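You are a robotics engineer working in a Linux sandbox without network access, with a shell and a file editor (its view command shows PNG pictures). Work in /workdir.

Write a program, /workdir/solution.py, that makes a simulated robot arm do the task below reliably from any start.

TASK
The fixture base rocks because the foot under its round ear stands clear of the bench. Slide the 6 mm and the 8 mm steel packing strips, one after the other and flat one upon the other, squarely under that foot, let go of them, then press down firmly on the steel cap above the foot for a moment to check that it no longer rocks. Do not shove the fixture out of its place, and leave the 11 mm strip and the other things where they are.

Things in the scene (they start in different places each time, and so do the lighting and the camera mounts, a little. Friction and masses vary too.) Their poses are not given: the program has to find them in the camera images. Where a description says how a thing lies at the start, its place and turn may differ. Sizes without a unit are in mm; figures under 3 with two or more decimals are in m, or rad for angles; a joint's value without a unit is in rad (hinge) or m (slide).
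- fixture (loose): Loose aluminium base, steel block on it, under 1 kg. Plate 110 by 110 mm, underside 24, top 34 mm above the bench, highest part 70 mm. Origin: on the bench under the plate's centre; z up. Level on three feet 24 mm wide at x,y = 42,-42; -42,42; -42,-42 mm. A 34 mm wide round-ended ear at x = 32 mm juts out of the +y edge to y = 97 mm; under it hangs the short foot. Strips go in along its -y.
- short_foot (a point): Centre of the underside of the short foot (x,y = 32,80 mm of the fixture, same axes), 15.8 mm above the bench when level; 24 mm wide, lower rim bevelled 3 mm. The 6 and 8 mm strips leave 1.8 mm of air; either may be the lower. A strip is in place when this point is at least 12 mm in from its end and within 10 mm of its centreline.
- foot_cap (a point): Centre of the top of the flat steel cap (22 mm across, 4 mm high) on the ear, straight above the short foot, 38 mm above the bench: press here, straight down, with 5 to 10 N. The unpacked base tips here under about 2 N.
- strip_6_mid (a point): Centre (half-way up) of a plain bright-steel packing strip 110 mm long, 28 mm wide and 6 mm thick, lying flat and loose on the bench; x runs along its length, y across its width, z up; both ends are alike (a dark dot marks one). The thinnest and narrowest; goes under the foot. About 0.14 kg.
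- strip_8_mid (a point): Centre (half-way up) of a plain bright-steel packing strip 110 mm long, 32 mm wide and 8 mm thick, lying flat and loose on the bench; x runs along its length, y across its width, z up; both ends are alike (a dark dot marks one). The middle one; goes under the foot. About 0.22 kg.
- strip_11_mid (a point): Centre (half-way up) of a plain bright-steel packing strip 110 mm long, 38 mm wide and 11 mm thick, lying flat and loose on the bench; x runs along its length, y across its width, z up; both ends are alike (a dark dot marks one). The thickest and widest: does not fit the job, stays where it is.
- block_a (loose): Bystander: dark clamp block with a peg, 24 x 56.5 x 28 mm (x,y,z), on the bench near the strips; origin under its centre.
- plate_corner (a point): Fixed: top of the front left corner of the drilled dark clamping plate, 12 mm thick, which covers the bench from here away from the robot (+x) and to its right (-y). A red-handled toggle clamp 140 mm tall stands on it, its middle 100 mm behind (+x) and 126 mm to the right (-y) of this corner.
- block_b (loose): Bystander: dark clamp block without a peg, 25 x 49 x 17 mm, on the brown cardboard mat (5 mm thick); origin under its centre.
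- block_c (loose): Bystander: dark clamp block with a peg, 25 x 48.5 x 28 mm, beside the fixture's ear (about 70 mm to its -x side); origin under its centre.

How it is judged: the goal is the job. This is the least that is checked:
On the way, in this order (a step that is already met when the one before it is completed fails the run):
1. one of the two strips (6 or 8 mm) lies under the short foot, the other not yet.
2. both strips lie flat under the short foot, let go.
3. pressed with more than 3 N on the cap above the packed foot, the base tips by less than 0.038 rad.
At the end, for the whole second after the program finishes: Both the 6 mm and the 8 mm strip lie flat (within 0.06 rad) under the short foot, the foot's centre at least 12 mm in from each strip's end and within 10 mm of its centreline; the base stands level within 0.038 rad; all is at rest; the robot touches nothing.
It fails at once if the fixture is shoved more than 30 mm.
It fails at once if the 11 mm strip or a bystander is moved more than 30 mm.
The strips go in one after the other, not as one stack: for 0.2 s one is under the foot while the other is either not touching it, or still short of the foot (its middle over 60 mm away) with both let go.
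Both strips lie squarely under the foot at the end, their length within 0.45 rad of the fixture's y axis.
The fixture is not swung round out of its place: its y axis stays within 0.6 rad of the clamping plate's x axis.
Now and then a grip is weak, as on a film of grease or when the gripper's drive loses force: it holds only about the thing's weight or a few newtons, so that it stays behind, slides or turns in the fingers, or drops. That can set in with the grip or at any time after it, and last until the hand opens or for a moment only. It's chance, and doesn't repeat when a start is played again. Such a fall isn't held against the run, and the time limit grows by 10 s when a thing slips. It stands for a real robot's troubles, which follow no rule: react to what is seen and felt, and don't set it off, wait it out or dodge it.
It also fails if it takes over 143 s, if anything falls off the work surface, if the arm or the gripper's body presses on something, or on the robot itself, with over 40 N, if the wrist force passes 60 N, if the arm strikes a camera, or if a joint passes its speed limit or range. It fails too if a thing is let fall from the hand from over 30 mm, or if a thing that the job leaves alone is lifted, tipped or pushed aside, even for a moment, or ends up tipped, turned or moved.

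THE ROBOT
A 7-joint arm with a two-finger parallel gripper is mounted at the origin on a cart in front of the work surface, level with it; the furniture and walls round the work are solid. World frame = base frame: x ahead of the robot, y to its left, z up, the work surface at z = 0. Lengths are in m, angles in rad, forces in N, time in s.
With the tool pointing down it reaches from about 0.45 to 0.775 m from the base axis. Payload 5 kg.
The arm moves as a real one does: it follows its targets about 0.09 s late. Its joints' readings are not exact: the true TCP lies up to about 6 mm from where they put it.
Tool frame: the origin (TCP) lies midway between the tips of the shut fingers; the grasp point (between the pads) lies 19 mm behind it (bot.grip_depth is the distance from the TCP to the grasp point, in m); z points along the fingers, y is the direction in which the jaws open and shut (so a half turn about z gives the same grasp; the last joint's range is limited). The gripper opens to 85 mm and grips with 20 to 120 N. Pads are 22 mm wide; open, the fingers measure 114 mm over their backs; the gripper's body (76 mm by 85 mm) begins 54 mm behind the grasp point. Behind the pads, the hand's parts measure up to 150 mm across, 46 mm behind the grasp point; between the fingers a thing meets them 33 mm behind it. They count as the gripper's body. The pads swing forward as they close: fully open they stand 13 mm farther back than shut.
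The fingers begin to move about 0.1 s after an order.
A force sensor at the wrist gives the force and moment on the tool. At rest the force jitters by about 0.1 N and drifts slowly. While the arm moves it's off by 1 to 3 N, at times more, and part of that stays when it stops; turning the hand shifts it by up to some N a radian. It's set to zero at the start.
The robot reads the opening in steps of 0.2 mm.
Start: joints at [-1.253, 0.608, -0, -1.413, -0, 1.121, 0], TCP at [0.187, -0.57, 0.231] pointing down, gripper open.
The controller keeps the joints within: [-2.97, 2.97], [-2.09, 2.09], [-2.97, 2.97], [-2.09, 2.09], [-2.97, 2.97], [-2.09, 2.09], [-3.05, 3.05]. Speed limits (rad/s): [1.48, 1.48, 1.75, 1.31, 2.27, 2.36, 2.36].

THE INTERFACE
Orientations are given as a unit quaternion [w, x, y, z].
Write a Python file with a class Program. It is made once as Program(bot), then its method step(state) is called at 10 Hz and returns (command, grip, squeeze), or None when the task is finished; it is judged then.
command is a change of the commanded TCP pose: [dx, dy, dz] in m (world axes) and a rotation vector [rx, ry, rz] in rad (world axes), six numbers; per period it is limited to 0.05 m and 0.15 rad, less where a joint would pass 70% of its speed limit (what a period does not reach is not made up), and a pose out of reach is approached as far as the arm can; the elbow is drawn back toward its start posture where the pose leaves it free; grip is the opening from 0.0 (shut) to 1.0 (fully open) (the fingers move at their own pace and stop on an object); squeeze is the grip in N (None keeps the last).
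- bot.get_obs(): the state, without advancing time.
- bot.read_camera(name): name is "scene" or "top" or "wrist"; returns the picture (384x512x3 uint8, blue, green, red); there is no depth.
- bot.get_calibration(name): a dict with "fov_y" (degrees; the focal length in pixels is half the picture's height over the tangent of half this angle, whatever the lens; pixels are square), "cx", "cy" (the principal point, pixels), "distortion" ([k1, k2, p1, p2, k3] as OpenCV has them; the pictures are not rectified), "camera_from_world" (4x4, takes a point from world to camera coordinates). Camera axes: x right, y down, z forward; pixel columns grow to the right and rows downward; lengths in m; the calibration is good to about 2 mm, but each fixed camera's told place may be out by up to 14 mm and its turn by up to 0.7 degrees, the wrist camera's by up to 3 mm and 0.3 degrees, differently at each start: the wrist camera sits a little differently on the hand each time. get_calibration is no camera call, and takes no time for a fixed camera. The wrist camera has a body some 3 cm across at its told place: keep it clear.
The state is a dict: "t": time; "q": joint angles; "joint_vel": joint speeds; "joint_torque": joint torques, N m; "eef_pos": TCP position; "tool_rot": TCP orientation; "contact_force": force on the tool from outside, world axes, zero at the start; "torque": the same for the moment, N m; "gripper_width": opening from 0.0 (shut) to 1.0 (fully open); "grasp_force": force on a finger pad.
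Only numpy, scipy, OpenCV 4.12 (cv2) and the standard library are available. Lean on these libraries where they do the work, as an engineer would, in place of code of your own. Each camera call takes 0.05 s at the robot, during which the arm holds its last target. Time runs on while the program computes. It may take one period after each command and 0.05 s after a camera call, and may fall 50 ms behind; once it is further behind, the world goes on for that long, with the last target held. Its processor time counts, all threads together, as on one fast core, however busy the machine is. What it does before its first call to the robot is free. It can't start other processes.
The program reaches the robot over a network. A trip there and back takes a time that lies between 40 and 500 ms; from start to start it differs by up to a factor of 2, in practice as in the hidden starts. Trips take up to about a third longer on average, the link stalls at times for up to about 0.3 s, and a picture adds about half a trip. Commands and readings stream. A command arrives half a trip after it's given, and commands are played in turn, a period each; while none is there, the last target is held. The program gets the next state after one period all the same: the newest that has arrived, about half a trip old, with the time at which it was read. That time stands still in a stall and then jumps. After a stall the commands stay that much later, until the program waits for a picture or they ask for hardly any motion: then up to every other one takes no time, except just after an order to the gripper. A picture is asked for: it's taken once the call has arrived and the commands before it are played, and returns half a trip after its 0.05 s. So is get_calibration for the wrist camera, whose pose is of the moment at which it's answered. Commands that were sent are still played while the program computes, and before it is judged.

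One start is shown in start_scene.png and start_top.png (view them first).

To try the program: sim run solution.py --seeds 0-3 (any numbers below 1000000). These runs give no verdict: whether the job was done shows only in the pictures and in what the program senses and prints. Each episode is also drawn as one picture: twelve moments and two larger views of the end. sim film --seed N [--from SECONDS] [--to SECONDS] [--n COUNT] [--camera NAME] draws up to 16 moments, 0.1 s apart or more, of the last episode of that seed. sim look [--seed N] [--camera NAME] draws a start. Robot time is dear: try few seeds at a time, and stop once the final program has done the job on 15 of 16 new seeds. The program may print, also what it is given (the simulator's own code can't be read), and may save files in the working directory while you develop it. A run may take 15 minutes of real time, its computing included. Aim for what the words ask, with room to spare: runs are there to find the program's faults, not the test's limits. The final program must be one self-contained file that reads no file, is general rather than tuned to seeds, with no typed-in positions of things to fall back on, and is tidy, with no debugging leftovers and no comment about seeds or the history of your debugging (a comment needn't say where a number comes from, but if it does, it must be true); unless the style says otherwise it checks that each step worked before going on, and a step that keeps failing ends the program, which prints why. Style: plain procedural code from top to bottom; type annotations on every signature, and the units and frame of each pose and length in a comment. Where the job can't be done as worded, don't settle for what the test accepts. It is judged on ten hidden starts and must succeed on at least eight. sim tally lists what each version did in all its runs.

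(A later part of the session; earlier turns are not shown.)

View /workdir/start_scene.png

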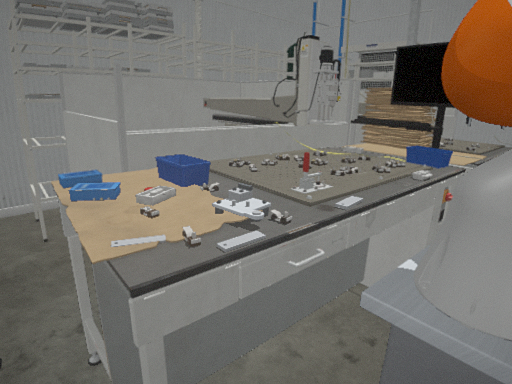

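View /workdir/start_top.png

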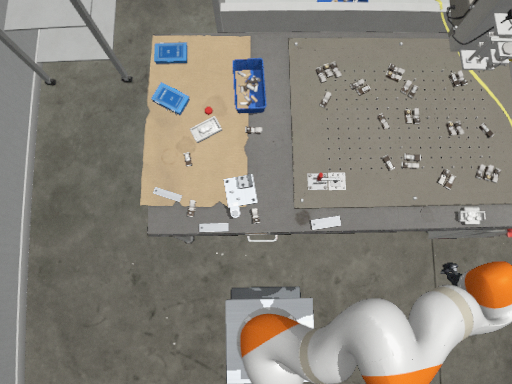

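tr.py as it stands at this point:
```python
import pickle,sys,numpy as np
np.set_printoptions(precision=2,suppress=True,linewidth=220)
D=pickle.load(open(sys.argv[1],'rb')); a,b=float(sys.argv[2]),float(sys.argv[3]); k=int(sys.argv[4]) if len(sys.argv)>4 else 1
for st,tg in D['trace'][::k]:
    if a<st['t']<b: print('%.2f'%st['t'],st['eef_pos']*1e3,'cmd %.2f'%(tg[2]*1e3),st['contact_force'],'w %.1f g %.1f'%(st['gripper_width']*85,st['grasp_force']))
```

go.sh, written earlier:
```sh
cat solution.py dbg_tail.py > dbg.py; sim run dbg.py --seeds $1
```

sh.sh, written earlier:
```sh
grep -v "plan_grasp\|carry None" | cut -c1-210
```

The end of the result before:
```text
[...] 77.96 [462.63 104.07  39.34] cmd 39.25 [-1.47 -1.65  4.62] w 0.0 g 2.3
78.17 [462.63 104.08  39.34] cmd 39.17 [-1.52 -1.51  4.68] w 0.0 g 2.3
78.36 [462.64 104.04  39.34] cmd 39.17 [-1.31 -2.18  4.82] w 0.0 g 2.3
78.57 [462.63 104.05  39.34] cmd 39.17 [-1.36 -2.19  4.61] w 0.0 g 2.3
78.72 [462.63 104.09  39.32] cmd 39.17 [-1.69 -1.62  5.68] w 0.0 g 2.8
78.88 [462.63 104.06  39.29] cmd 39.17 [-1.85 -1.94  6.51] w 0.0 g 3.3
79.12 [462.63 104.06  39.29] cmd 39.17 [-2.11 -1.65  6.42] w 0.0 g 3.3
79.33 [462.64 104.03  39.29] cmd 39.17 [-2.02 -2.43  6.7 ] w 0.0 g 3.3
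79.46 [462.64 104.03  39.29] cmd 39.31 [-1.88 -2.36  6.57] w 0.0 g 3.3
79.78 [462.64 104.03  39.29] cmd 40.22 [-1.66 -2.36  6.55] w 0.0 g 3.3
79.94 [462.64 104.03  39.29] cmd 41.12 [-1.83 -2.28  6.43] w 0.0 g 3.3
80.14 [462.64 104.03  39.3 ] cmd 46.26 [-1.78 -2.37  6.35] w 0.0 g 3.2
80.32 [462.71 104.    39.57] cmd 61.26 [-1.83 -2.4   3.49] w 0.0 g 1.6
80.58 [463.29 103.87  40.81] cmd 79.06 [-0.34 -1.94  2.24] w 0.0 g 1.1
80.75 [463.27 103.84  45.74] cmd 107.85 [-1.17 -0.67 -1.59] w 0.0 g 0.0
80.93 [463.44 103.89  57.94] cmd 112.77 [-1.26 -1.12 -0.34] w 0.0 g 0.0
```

```bash
cd /workdir && sim run --help | head -20; bash go.sh 6,7,20,25 | tee log.txt | bash sh.sh | grep -v "search_strip\|mount_err"
```

```text
usage: sim run [-h] [--seeds SEEDS] [--film] program

positional arguments:
  program

options:
  -h, --help     show this help message and exit
  --seeds SEEDS
  --film
seed 6: ran (88.54 s, 0.92 s of it while the program computed)
  peaks (forces smoothed over 0.04 s; joint_speed as a share of its limit): {'wrist_N': 14.57, 'joint_speed': 0.68}
  printed:
    d/r_17992195798_3557.pkl
    [6.2] fit_fixture [0.6279 0.0479 0.0034] yaw 1.534 pitch -0.000 | 0.28900
    [13.0-17.3] feel_down 0.00085
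    [18.3-19.4] close_fingers 0.02673
    [20.6] look_in_hand [0.0008 0.0009 0.0015]
    [24.7] look_in_hand [-0.0003  0.0003 -0.0025]
    [27.6-30.7] feel_down 0.00431
    [24.7-30.7] feel_entry_height 0.00375
       Entry(cost=np.float64(1.0), approach=np.float64(-1.0), skew=np.float64(0.0), side=0.0, depth=np.float64(0.028782013113153267), tilt=np.float64(0.0)) h 0.004950650851487381
    [36.0] slid; force range [1.5563 2.2218 1.2939]
    [38.5] fit_fixture [0.6279 0.0481 0.0033] yaw 1.534 pitch -0.000 | 0.28700
       lane [0.0035 0.0282 0.0001] w 0.028 heights [[0.4141, -0.1915, 0.0031], [0.5094, 0.1499, 0.0038]]
    [37.3-38.5] check_placing True
    [45.7-49.2] feel_down 0.00047
    [50.1-51.3] close_fingers 0.03081
    [52.3] look_in_hand [0.0001 0.     0.0188]
    [55.2] look_in_hand [0.     0.0002 0.0127]
    [57.3-60.9] feel_down 0.00943
    [55.2-60.9] feel_entry_height 0.00922
       Entry(cost=np.float64(1.0362433565371771), approach=np.float64(-0.9500000000000001), skew=np.float64(0.0), side=np.float64(0.00011280999550611348), depth=np.float64(0.02806295418044428), tilt=np.float64(
    [67.0] slid; force range [1.2371 1.194  1.1251]
    [69.8] fit_fixture [0.6278 0.0481 0.0034] yaw 1.534 pitch -0.000 | 0.27900
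       lane [-0.0245  0.0282 -0.0016] w 0.032 heights [[0.4141, -0.1915, 0.0031], [0.5094, 0.1499, 0.0038], [0.4131, 0.2804, 0.0034]]
    [68.3-69.8] check_placing True
    [73.4-76.3] feel_down 0.04148
    [76.3-79.8] feel_down None
    pressed with 6.7 N: the cap gave 1.7 mm and then stood firm
    [69.8-84.5] press_cap None
    [86.1] fit_fixture [0.6277 0.0482 0.0034] yaw 1.534 pitch -0.000 | 0.27900
       lane [-0.0248  0.0282 -0.0017] w 0.032 heights [[0.4141, -0.1915, 0.0031], [0.5094, 0.1499, 0.0038], [0.4131, 0.2804, 0.0034]]
    [84.8-86.1] check_placing True
    done: both strips lie under the foot
seed 7: ran (8.36 s, 0.68 s of it while the program computed)
  peaks (forces smoothed over 0.04 s; joint_speed as a share of its limit): {'wrist_N': 3.72, 'joint_speed': 0.4}
  printed:
    d/r_17992195798_3558.pkl
    [6.1] fit_fixture [ 0.7122 -0.0076  0.0036] yaw 1.640 pitch -0.000 | 0.10500
    stopped: the fixture's outline cannot be made out in the wrist picture
seed 20: ran (90.35 s, 1.76 s of it while the program computed)
  peaks (forces smoothed over 0.04 s; joint_speed as a share of its limit): {'wrist_N': 17.41, 'joint_speed': 0.7}
  printed:
    d/r_17992195797_3559.pkl
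    [6.4] fit_fixture [ 0.5774 -0.0158  0.0031] yaw 1.630 pitch -0.000 | 0.26500
    [15.0-19.0] feel_down 0.00136
    [20.0-21.1] close_fingers 0.02673
    [22.7] look_in_hand [0.0016 0.0009 0.0109]
    [26.3] look_in_hand [-0.001   0.0006  0.0039]
    [29.1-33.2] feel_down 0.00393
    [26.3-33.2] feel_entry_height 0.00293
       Entry(cost=np.float64(0.16), approach=np.float64(0.0), skew=np.float64(0.0), side=0.0, depth=np.float64(0.028216799072075), tilt=np.float64(0.04)) h 0.004131179627269902
    [36.8] slid; force range [1.65   1.0763 1.0145]
    [39.5] fit_fixture [ 0.5775 -0.0149  0.003 ] yaw 1.630 pitch -0.000 | 0.26700
       lane [-0.0134  0.0261 -0.0017] w 0.028 heights [[0.4884, 0.0838, 0.0032], [0.4177, 0.0068, 0.0029]]
    [38.2-39.5] check_placing True
    [49.0-52.5] feel_down 0.00086
    [53.6-54.9] close_fingers 0.03081
    [56.0] look_in_hand [0.0017 0.0007 0.0063]
    [60.0] look_in_hand [-0.001  0.001 -0.012]
    [62.6-65.9] feel_down 0.00947
    [60.0-65.9] feel_entry_height 0.00881
       Entry(cost=np.float64(0.8464540862392799), approach=np.float64(0.0), skew=np.float64(0.0), side=np.float64(-0.0017161352155981996), depth=np.float64(0.028371161077939605), tilt=np.float64(0.04)) h 0.0095
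    [70.3] slid; force range [ 2.8331  1.4844 10.8243]
    [73.1] fit_fixture [ 0.5775 -0.0147  0.003 ] yaw 1.630 pitch -0.000 | 0.25800
       lane [ 0.0009  0.0259 -0.002 ] w 0.032 heights [[0.4884, 0.0838, 0.0032], [0.4177, 0.0068, 0.0029], [0.4292, -0.3051, 0.0033]]
    [71.7-73.1] check_placing True
    [76.9-79.3] feel_down 0.04102
    [79.3-82.6] feel_down None
    pressed with 6.3 N: the cap gave 1.6 mm and then stood firm
    [73.1-86.3] press_cap None
    [87.8] fit_fixture [ 0.5775 -0.0149  0.003 ] yaw 1.629 pitch -0.000 | 0.25900
       lane [ 0.0011  0.0258 -0.0023] w 0.032 heights [[0.4884, 0.0838, 0.0032], [0.4177, 0.0068, 0.0029], [0.4292, -0.3051, 0.0033]]
    [86.5-87.8] check_placing True
    done: both strips lie under the foot
seed 25: ran (69.93 s, 1.13 s of it while the program computed)
  peaks (forces smoothed over 0.04 s; joint_speed as a share of its limit): {'wrist_N': 21.13, 'joint_speed': 0.66}
  printed:
    d/r_17992195797_3561.pkl
    [7.4] fit_fixture [0.5904 0.0791 0.0031] yaw 1.613 pitch -0.000 | 0.25900
    [13.6-16.4] feel_down 0.00097
    [17.1-18.0] close_fingers 0.02673
    [18.9] look_in_hand [ 0.0003 -0.0001  0.0049]
    [22.2] look_in_hand [0.0002 0.     0.0102]
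    [24.3-26.9] feel_down 0.00366
    [22.2-26.9] feel_entry_height 0.00311
       Entry(cost=np.float64(0.0), approach=np.float64(0.0), skew=np.float64(0.0), side=0.0, depth=np.float64(0.04234156403624051), tilt=np.float64(0.0)) h 0.004305129030727004
    [30.5] slid; force range [0.7749 1.1002 1.1526]
    [32.7] fit_fixture [0.5902 0.0795 0.0031] yaw 1.615 pitch -0.000 | 0.29400
       lane [-0.0015  0.0421 -0.0003] w 0.028 heights [[0.4573, 0.1426, 0.0032], [0.4312, 0.1043, 0.0031]]
    [31.6-32.7] check_placing True
    [38.4-40.2] feel_down 0.00062
    [40.9-41.8] close_fingers 0.03081
    [42.7] look_in_hand [0.0001 0.0004 0.0017]
    [45.7] look_in_hand [-0.0005 -0.0002  0.001 ]
    [47.1-48.8] feel_down 0.00928
    [45.7-48.8] feel_entry_height 0.00907
       Entry(cost=np.float64(0.10549091232774921), approach=np.float64(0.0), skew=np.float64(0.0), side=np.float64(-0.000263727280819373), depth=np.float64(0.04211543980595464), tilt=np.float64(0.0)) h 0.009767
    [52.9] slid; force range [1.4149 1.6506 1.2276]
    [55.3] fit_fixture [0.5904 0.0794 0.0032] yaw 1.614 pitch -0.000 | 0.29100
       lane [0.009  0.0415 0.0002] w 0.032 heights [[0.4573, 0.1426, 0.0032], [0.4312, 0.1043, 0.0031], [0.4301, 0.3058, 0.0035]]
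    [54.2-55.3] check_placing True
    [58.0-60.4] feel_down 0.04120
    [60.4-62.9] feel_down None
    pressed with 6.5 N: the cap gave 1.6 mm and then stood firm
    [55.3-66.6] press_cap None
    [68.0] fit_fixture [0.59   0.0795 0.003 ] yaw 1.614 pitch -0.000 | 0.29300
       lane [-0.0078  0.0416 -0.0002] w 0.032 heights [[0.4573, 0.1426, 0.0032], [0.4312, 0.1043, 0.0031], [0.4301, 0.3058, 0.0035]]
    [66.9-68.0] check_placing True
    done: both strips lie under the foot
seed 6 drawn, picture: /workdir/pics/film_15_6.png
seed 7 drawn, picture: /workdir/pics/film_15_7.png
seed 20 drawn, picture: /workdir/pics/film_15_20.png
seed 25 drawn, picture: /workdir/pics/film_15_25.png
4 run
```

```bash
cd /workdir && python3 viz.py d/r_17992195798_3558.pkl; python3 tr.py d/r_17992195797_3559.pkl 65 72 1; cat viz.py
```

View /workdir/m.png

```text
65.03 [412.19   5.59   9.96] cmd 9.51 [-0.4  -0.45 -1.6 ] w 30.8 g 30.0
65.15 [412.2    5.57   9.85] cmd 9.40 [-0.33 -0.68 -2.04] w 30.8 g 30.0
65.25 [412.2    5.59   9.8 ] cmd 9.35 [-0.15 -0.51 -1.65] w 30.8 g 30.0
65.36 [412.2    5.58   9.74] cmd 9.29 [-0.43 -0.69 -1.75] w 30.8 g 30.0
65.46 [412.19   5.58   9.71] cmd 9.26 [-0.35 -0.66 -1.78] w 30.8 g 30.0
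65.51 [412.19   5.59   9.7 ] cmd 9.25 [-0.2  -0.69 -1.89] w 30.8 g 30.0
65.61 [412.19   5.58   9.68] cmd 9.23 [-0.52 -0.72 -1.7 ] w 30.8 g 30.0
65.76 [412.2    5.57   9.56] cmd 9.11 [-0.25 -0.68 -1.74] w 30.8 g 30.0
65.86 [412.2    5.57   9.47] cmd 10.17 [-1.35 -1.16  2.91] w 30.8 g 30.5
65.95 [412.2    5.57   9.43] cmd 10.17 [-1.87 -0.97  5.61] w 30.8 g 30.8
66.05 [412.2    5.57   9.4 ] cmd 10.17 [-2.27 -1.32  8.5 ] w 30.8 g 31.0
66.15 [412.21   5.56   9.38] cmd 10.17 [-2.6  -1.36 10.22] w 30.8 g 31.2
66.25 [412.21   5.55   9.37] cmd 10.17 [-2.74 -1.42 11.01] w 30.8 g 31.3
66.35 [412.21   5.5    9.37] cmd 10.17 [-3.07 -2.75 11.69] w 30.8 g 31.4
66.47 [412.21   5.51   9.36] cmd 10.17 [-3.16 -2.36 12.57] w 30.8 g 31.4
66.57 [412.2    5.55   9.34] cmd 10.17 [-3.26 -1.52 14.44] w 30.8 g 31.7
66.59 [412.18   5.56   9.41] cmd 10.17 [-2.73 -1.46  8.54] w 30.8 g 31.1
66.67 [412.28   5.58   9.87] cmd 10.17 [-0.5  -0.66 -1.84] w 30.8 g 30.0
66.78 [413.58   5.65  10.12] cmd 10.17 [-0.78 -0.53 -2.09] w 30.8 g 30.0
66.97 [418.63   5.97  10.14] cmd 10.17 [ 0.1  -0.45 -1.29] w 30.8 g 30.0
67.08 [419.16   6.    10.14] cmd 10.17 [-0.81 -0.19 -1.51] w 30.8 g 30.0
67.17 [419.18   5.96  10.14] cmd 10.17 [-0.58 -0.28 -1.9 ] w 30.8 g 30.0
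67.26 [419.19   5.99  10.14] cmd 10.17 [-0.59 -0.13 -2.11] w 30.8 g 30.0
67.36 [419.19   6.    10.14] cmd 10.17 [-0.7  -0.06 -1.91] w 30.8 g 30.0
67.46 [419.18   6.    10.14] cmd 10.17 [-0.79 -0.15 -1.69] w 30.8 g 30.0
67.54 [419.19   6.    10.14] cmd 10.17 [-0.66 -0.11 -1.89] w 30.8 g 30.0
67.64 [419.18   6.    10.14] cmd 10.17 [-0.46 -0.16 -1.76] w 30.8 g 30.0
67.71 [419.18   6.    10.14] cmd 10.17 [-0.66 -0.19 -1.69] w 30.8 g 30.0
67.81 [419.18   6.    10.14] cmd 10.17 [-0.39 -0.12 -1.61] w 30.8 g 30.0
67.91 [419.2    6.    10.14] cmd 10.17 [-0.62 -0.05 -1.7 ] w 30.8 g 30.0
68.06 [419.67   6.06  10.14] cmd 10.17 [-0.85 -0.3  -1.49] w 30.8 g 30.0
68.15 [420.41   6.07  10.14] cmd 10.17 [-0.46  0.03 -1.88] w 30.8 g 30.0
68.23 [421.37   6.14  10.14] cmd 10.17 [-0.56 -0.3  -1.7 ] w 30.8 g 30.0
68.33 [422.82   6.22  10.14] cmd 10.17 [-0.93 -0.19 -1.64] w 30.8 g 30.0
68.45 [424.79   6.34  10.14] cmd 10.17 [-0.92 -0.31 -1.63] w 30.8 g 30.0
68.55 [426.59   6.44  10.14] cmd 10.17 [-0.79 -0.66 -1.66] w 30.8 g 30.0
68.66 [428.5    6.56  10.14] cmd 10.17 [-0.37 -1.02 -1.55] w 30.8 g 30.0
68.76 [430.1    6.65  10.14] cmd 10.17 [-0.71 -0.66 -1.58] w 30.8 g 30.0
68.86 [431.44   6.72  10.14] cmd 10.17 [-0.84 -0.53 -2.21] w 30.8 g 30.0
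68.96 [432.42   6.8   10.14] cmd 10.17 [-0.73 -0.1  -1.51] w 30.8 g 30.0
69.07 [432.99   6.83  10.14] cmd 10.17 [-0.85 -0.24 -1.85] w 30.8 g 30.0
69.17 [433.42   6.84  10.14] cmd 10.17 [-0.74  0.03 -1.28] w 30.8 g 30.0
69.28 [434.67   6.94  10.14] cmd 10.17 [-0.97 -0.4  -1.2 ] w 30.8 g 30.0
69.38 [435.78   6.99  10.13] cmd 10.17 [-1.25 -0.45 -1.77] w 30.8 g 30.0
69.47 [438.2    7.14  10.13] cmd 10.17 [-0.96 -0.8  -2.13] w 30.8 g 30.0
69.55 [440.77   7.29  10.14] cmd 10.17 [-0.89 -0.8  -2.19] w 30.8 g 30.0
69.65 [444.72   7.48  10.14] cmd 10.17 [-0.99 -0.64 -1.95] w 30.8 g 30.0
69.74 [448.6    7.78  10.13] cmd 10.17 [-0.53 -0.54 -1.77] w 30.8 g 30.0
69.84 [452.8    8.01  10.13] cmd 10.17 [-0.72 -0.15 -1.64] w 30.8 g 30.0
69.97 [457.51   8.3   10.13] cmd 10.17 [-0.81 -0.15 -2.03] w 30.8 g 30.0
70.07 [460.47   8.47  10.13] cmd 10.17 [-0.12 -0.42 -1.78] w 30.8 g 30.0
70.17 [462.55   8.59  10.13] cmd 10.17 [-0.52 -0.7  -2.29] w 30.8 g 30.0
70.28 [463.34   8.63  10.13] cmd 9.89 [-0.65 -0.57 -2.06] w 30.8 g 30.0
70.37 [463.46   8.64  10.13] cmd 9.89 [-0.96 -0.69 -1.88] w 30.8 g 30.0
70.43 [463.47   8.65  10.13] cmd 9.89 [-0.59 -0.55 -2.19] w 30.8 g 30.0
70.53 [463.48   8.65  10.13] cmd 9.89 [-0.68 -0.33 -2.12] w 30.8 g 30.0
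70.62 [463.47   8.64  10.13] cmd 9.89 [-0.8  -0.43 -2.01] w 30.8 g 30.0
70.72 [463.47   8.65  10.13] cmd 9.89 [-0.86 -0.3  -2.15] w 30.8 g 30.0
70.81 [463.47   8.64  10.13] cmd 9.89 [-0.83 -0.8  -2.17] w 30.8 g 30.0
70.83 [463.47   8.64  10.13] cmd 9.89 [-0.85 -0.54 -2.03] w 30.8 g 30.0
70.93 [463.47   8.65  10.13] cmd 9.89 [-0.9  -0.55 -1.99] w 30.8 g 30.0
71.03 [463.47   8.65   9.99] cmd 9.89 [-0.77 -0.61 -2.19] w 30.8 g 30.0
71.22 [463.51   8.65   9.88] cmd 14.66 [-0.66 -0.51 -0.48] w 36.9 g 0.0
71.34 [463.52   8.65   9.89] cmd 27.16 [-0.76 -0.68 -0.3 ] w 36.9 g 0.0
71.44 [463.52   8.65   9.89] cmd 42.61 [-0.81 -0.48 -0.42] w 36.9 g 0.0
71.57 [463.52   8.64   9.89] cmd 55.11 [-0.75 -0.89 -0.32] w 36.9 g 0.0
71.67 [463.51   8.64   9.89] cmd 59.89 [-0.69 -0.73 -0.17] w 36.9 g 0.0
71.70 [463.52   8.65   9.89] cmd 64.97 [-0.78 -0.66 -0.21] w 36.9 g 0.0
71.73 [463.52   8.65   9.89] cmd 78.29 [-0.76 -0.57 -0.31] w 36.9 g 0.0
71.83 [463.52   8.64   9.89] cmd 94.75 [-0.92 -0.73 -0.41] w 36.9 g 0.0
import sys,pickle
from solution import *
D=pickle.load(open(sys.argv[1],'rb')); o=[]
for i,(im,c,p,st) in enumerate(D['views']):
    if i<2: continue
    v=make_view(im,c,p); a=np.clip(v.colour,0,255).astype(np.uint8)
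    def dr(pts,col): cv2.polylines(a,[np.round(project(v,pts)*16).astype(np.int32)],True,col,1,cv2.LINE_AA,4)
    ss=[x for x in D['calls'] if x[0]==i and x[1]=='search_strip']
    if ss:
        _,_,args,(g,sc)=max(ss,key=lambda x:x[3][1])
        for q in g[::max(1,len(g)//6)][::-1]: dr(transform(pose_at(q[0],q[1],args[3][2,3],q[2]),rectangle(.055,args[4][0]/2,args[4][1])),(0,0,255))
        cv2.putText(a,'%.0f n=%d'%(sc,len(g)),(5,40),0,.6,(0,0,255),2)
    for j,n,args,r in D['calls']:
        if j==i and n=='fit_fixture': dr(transform(r[0],ear_outline()),(0,200,0)); dr(transform(r[0],rectangle(.055,.055,.034)),(0,200,0))
    cv2.putText(a,'%.1f'%st['t'],(5,20),0,.6,(255,0,0),2); o.append(a)
while len(o)%4: o.append(o[0]*0)
cv2.imwrite('m.png',np.vstack([np.hstack(o[i:i+4]) for i in range(0,len(o),4)]))
```

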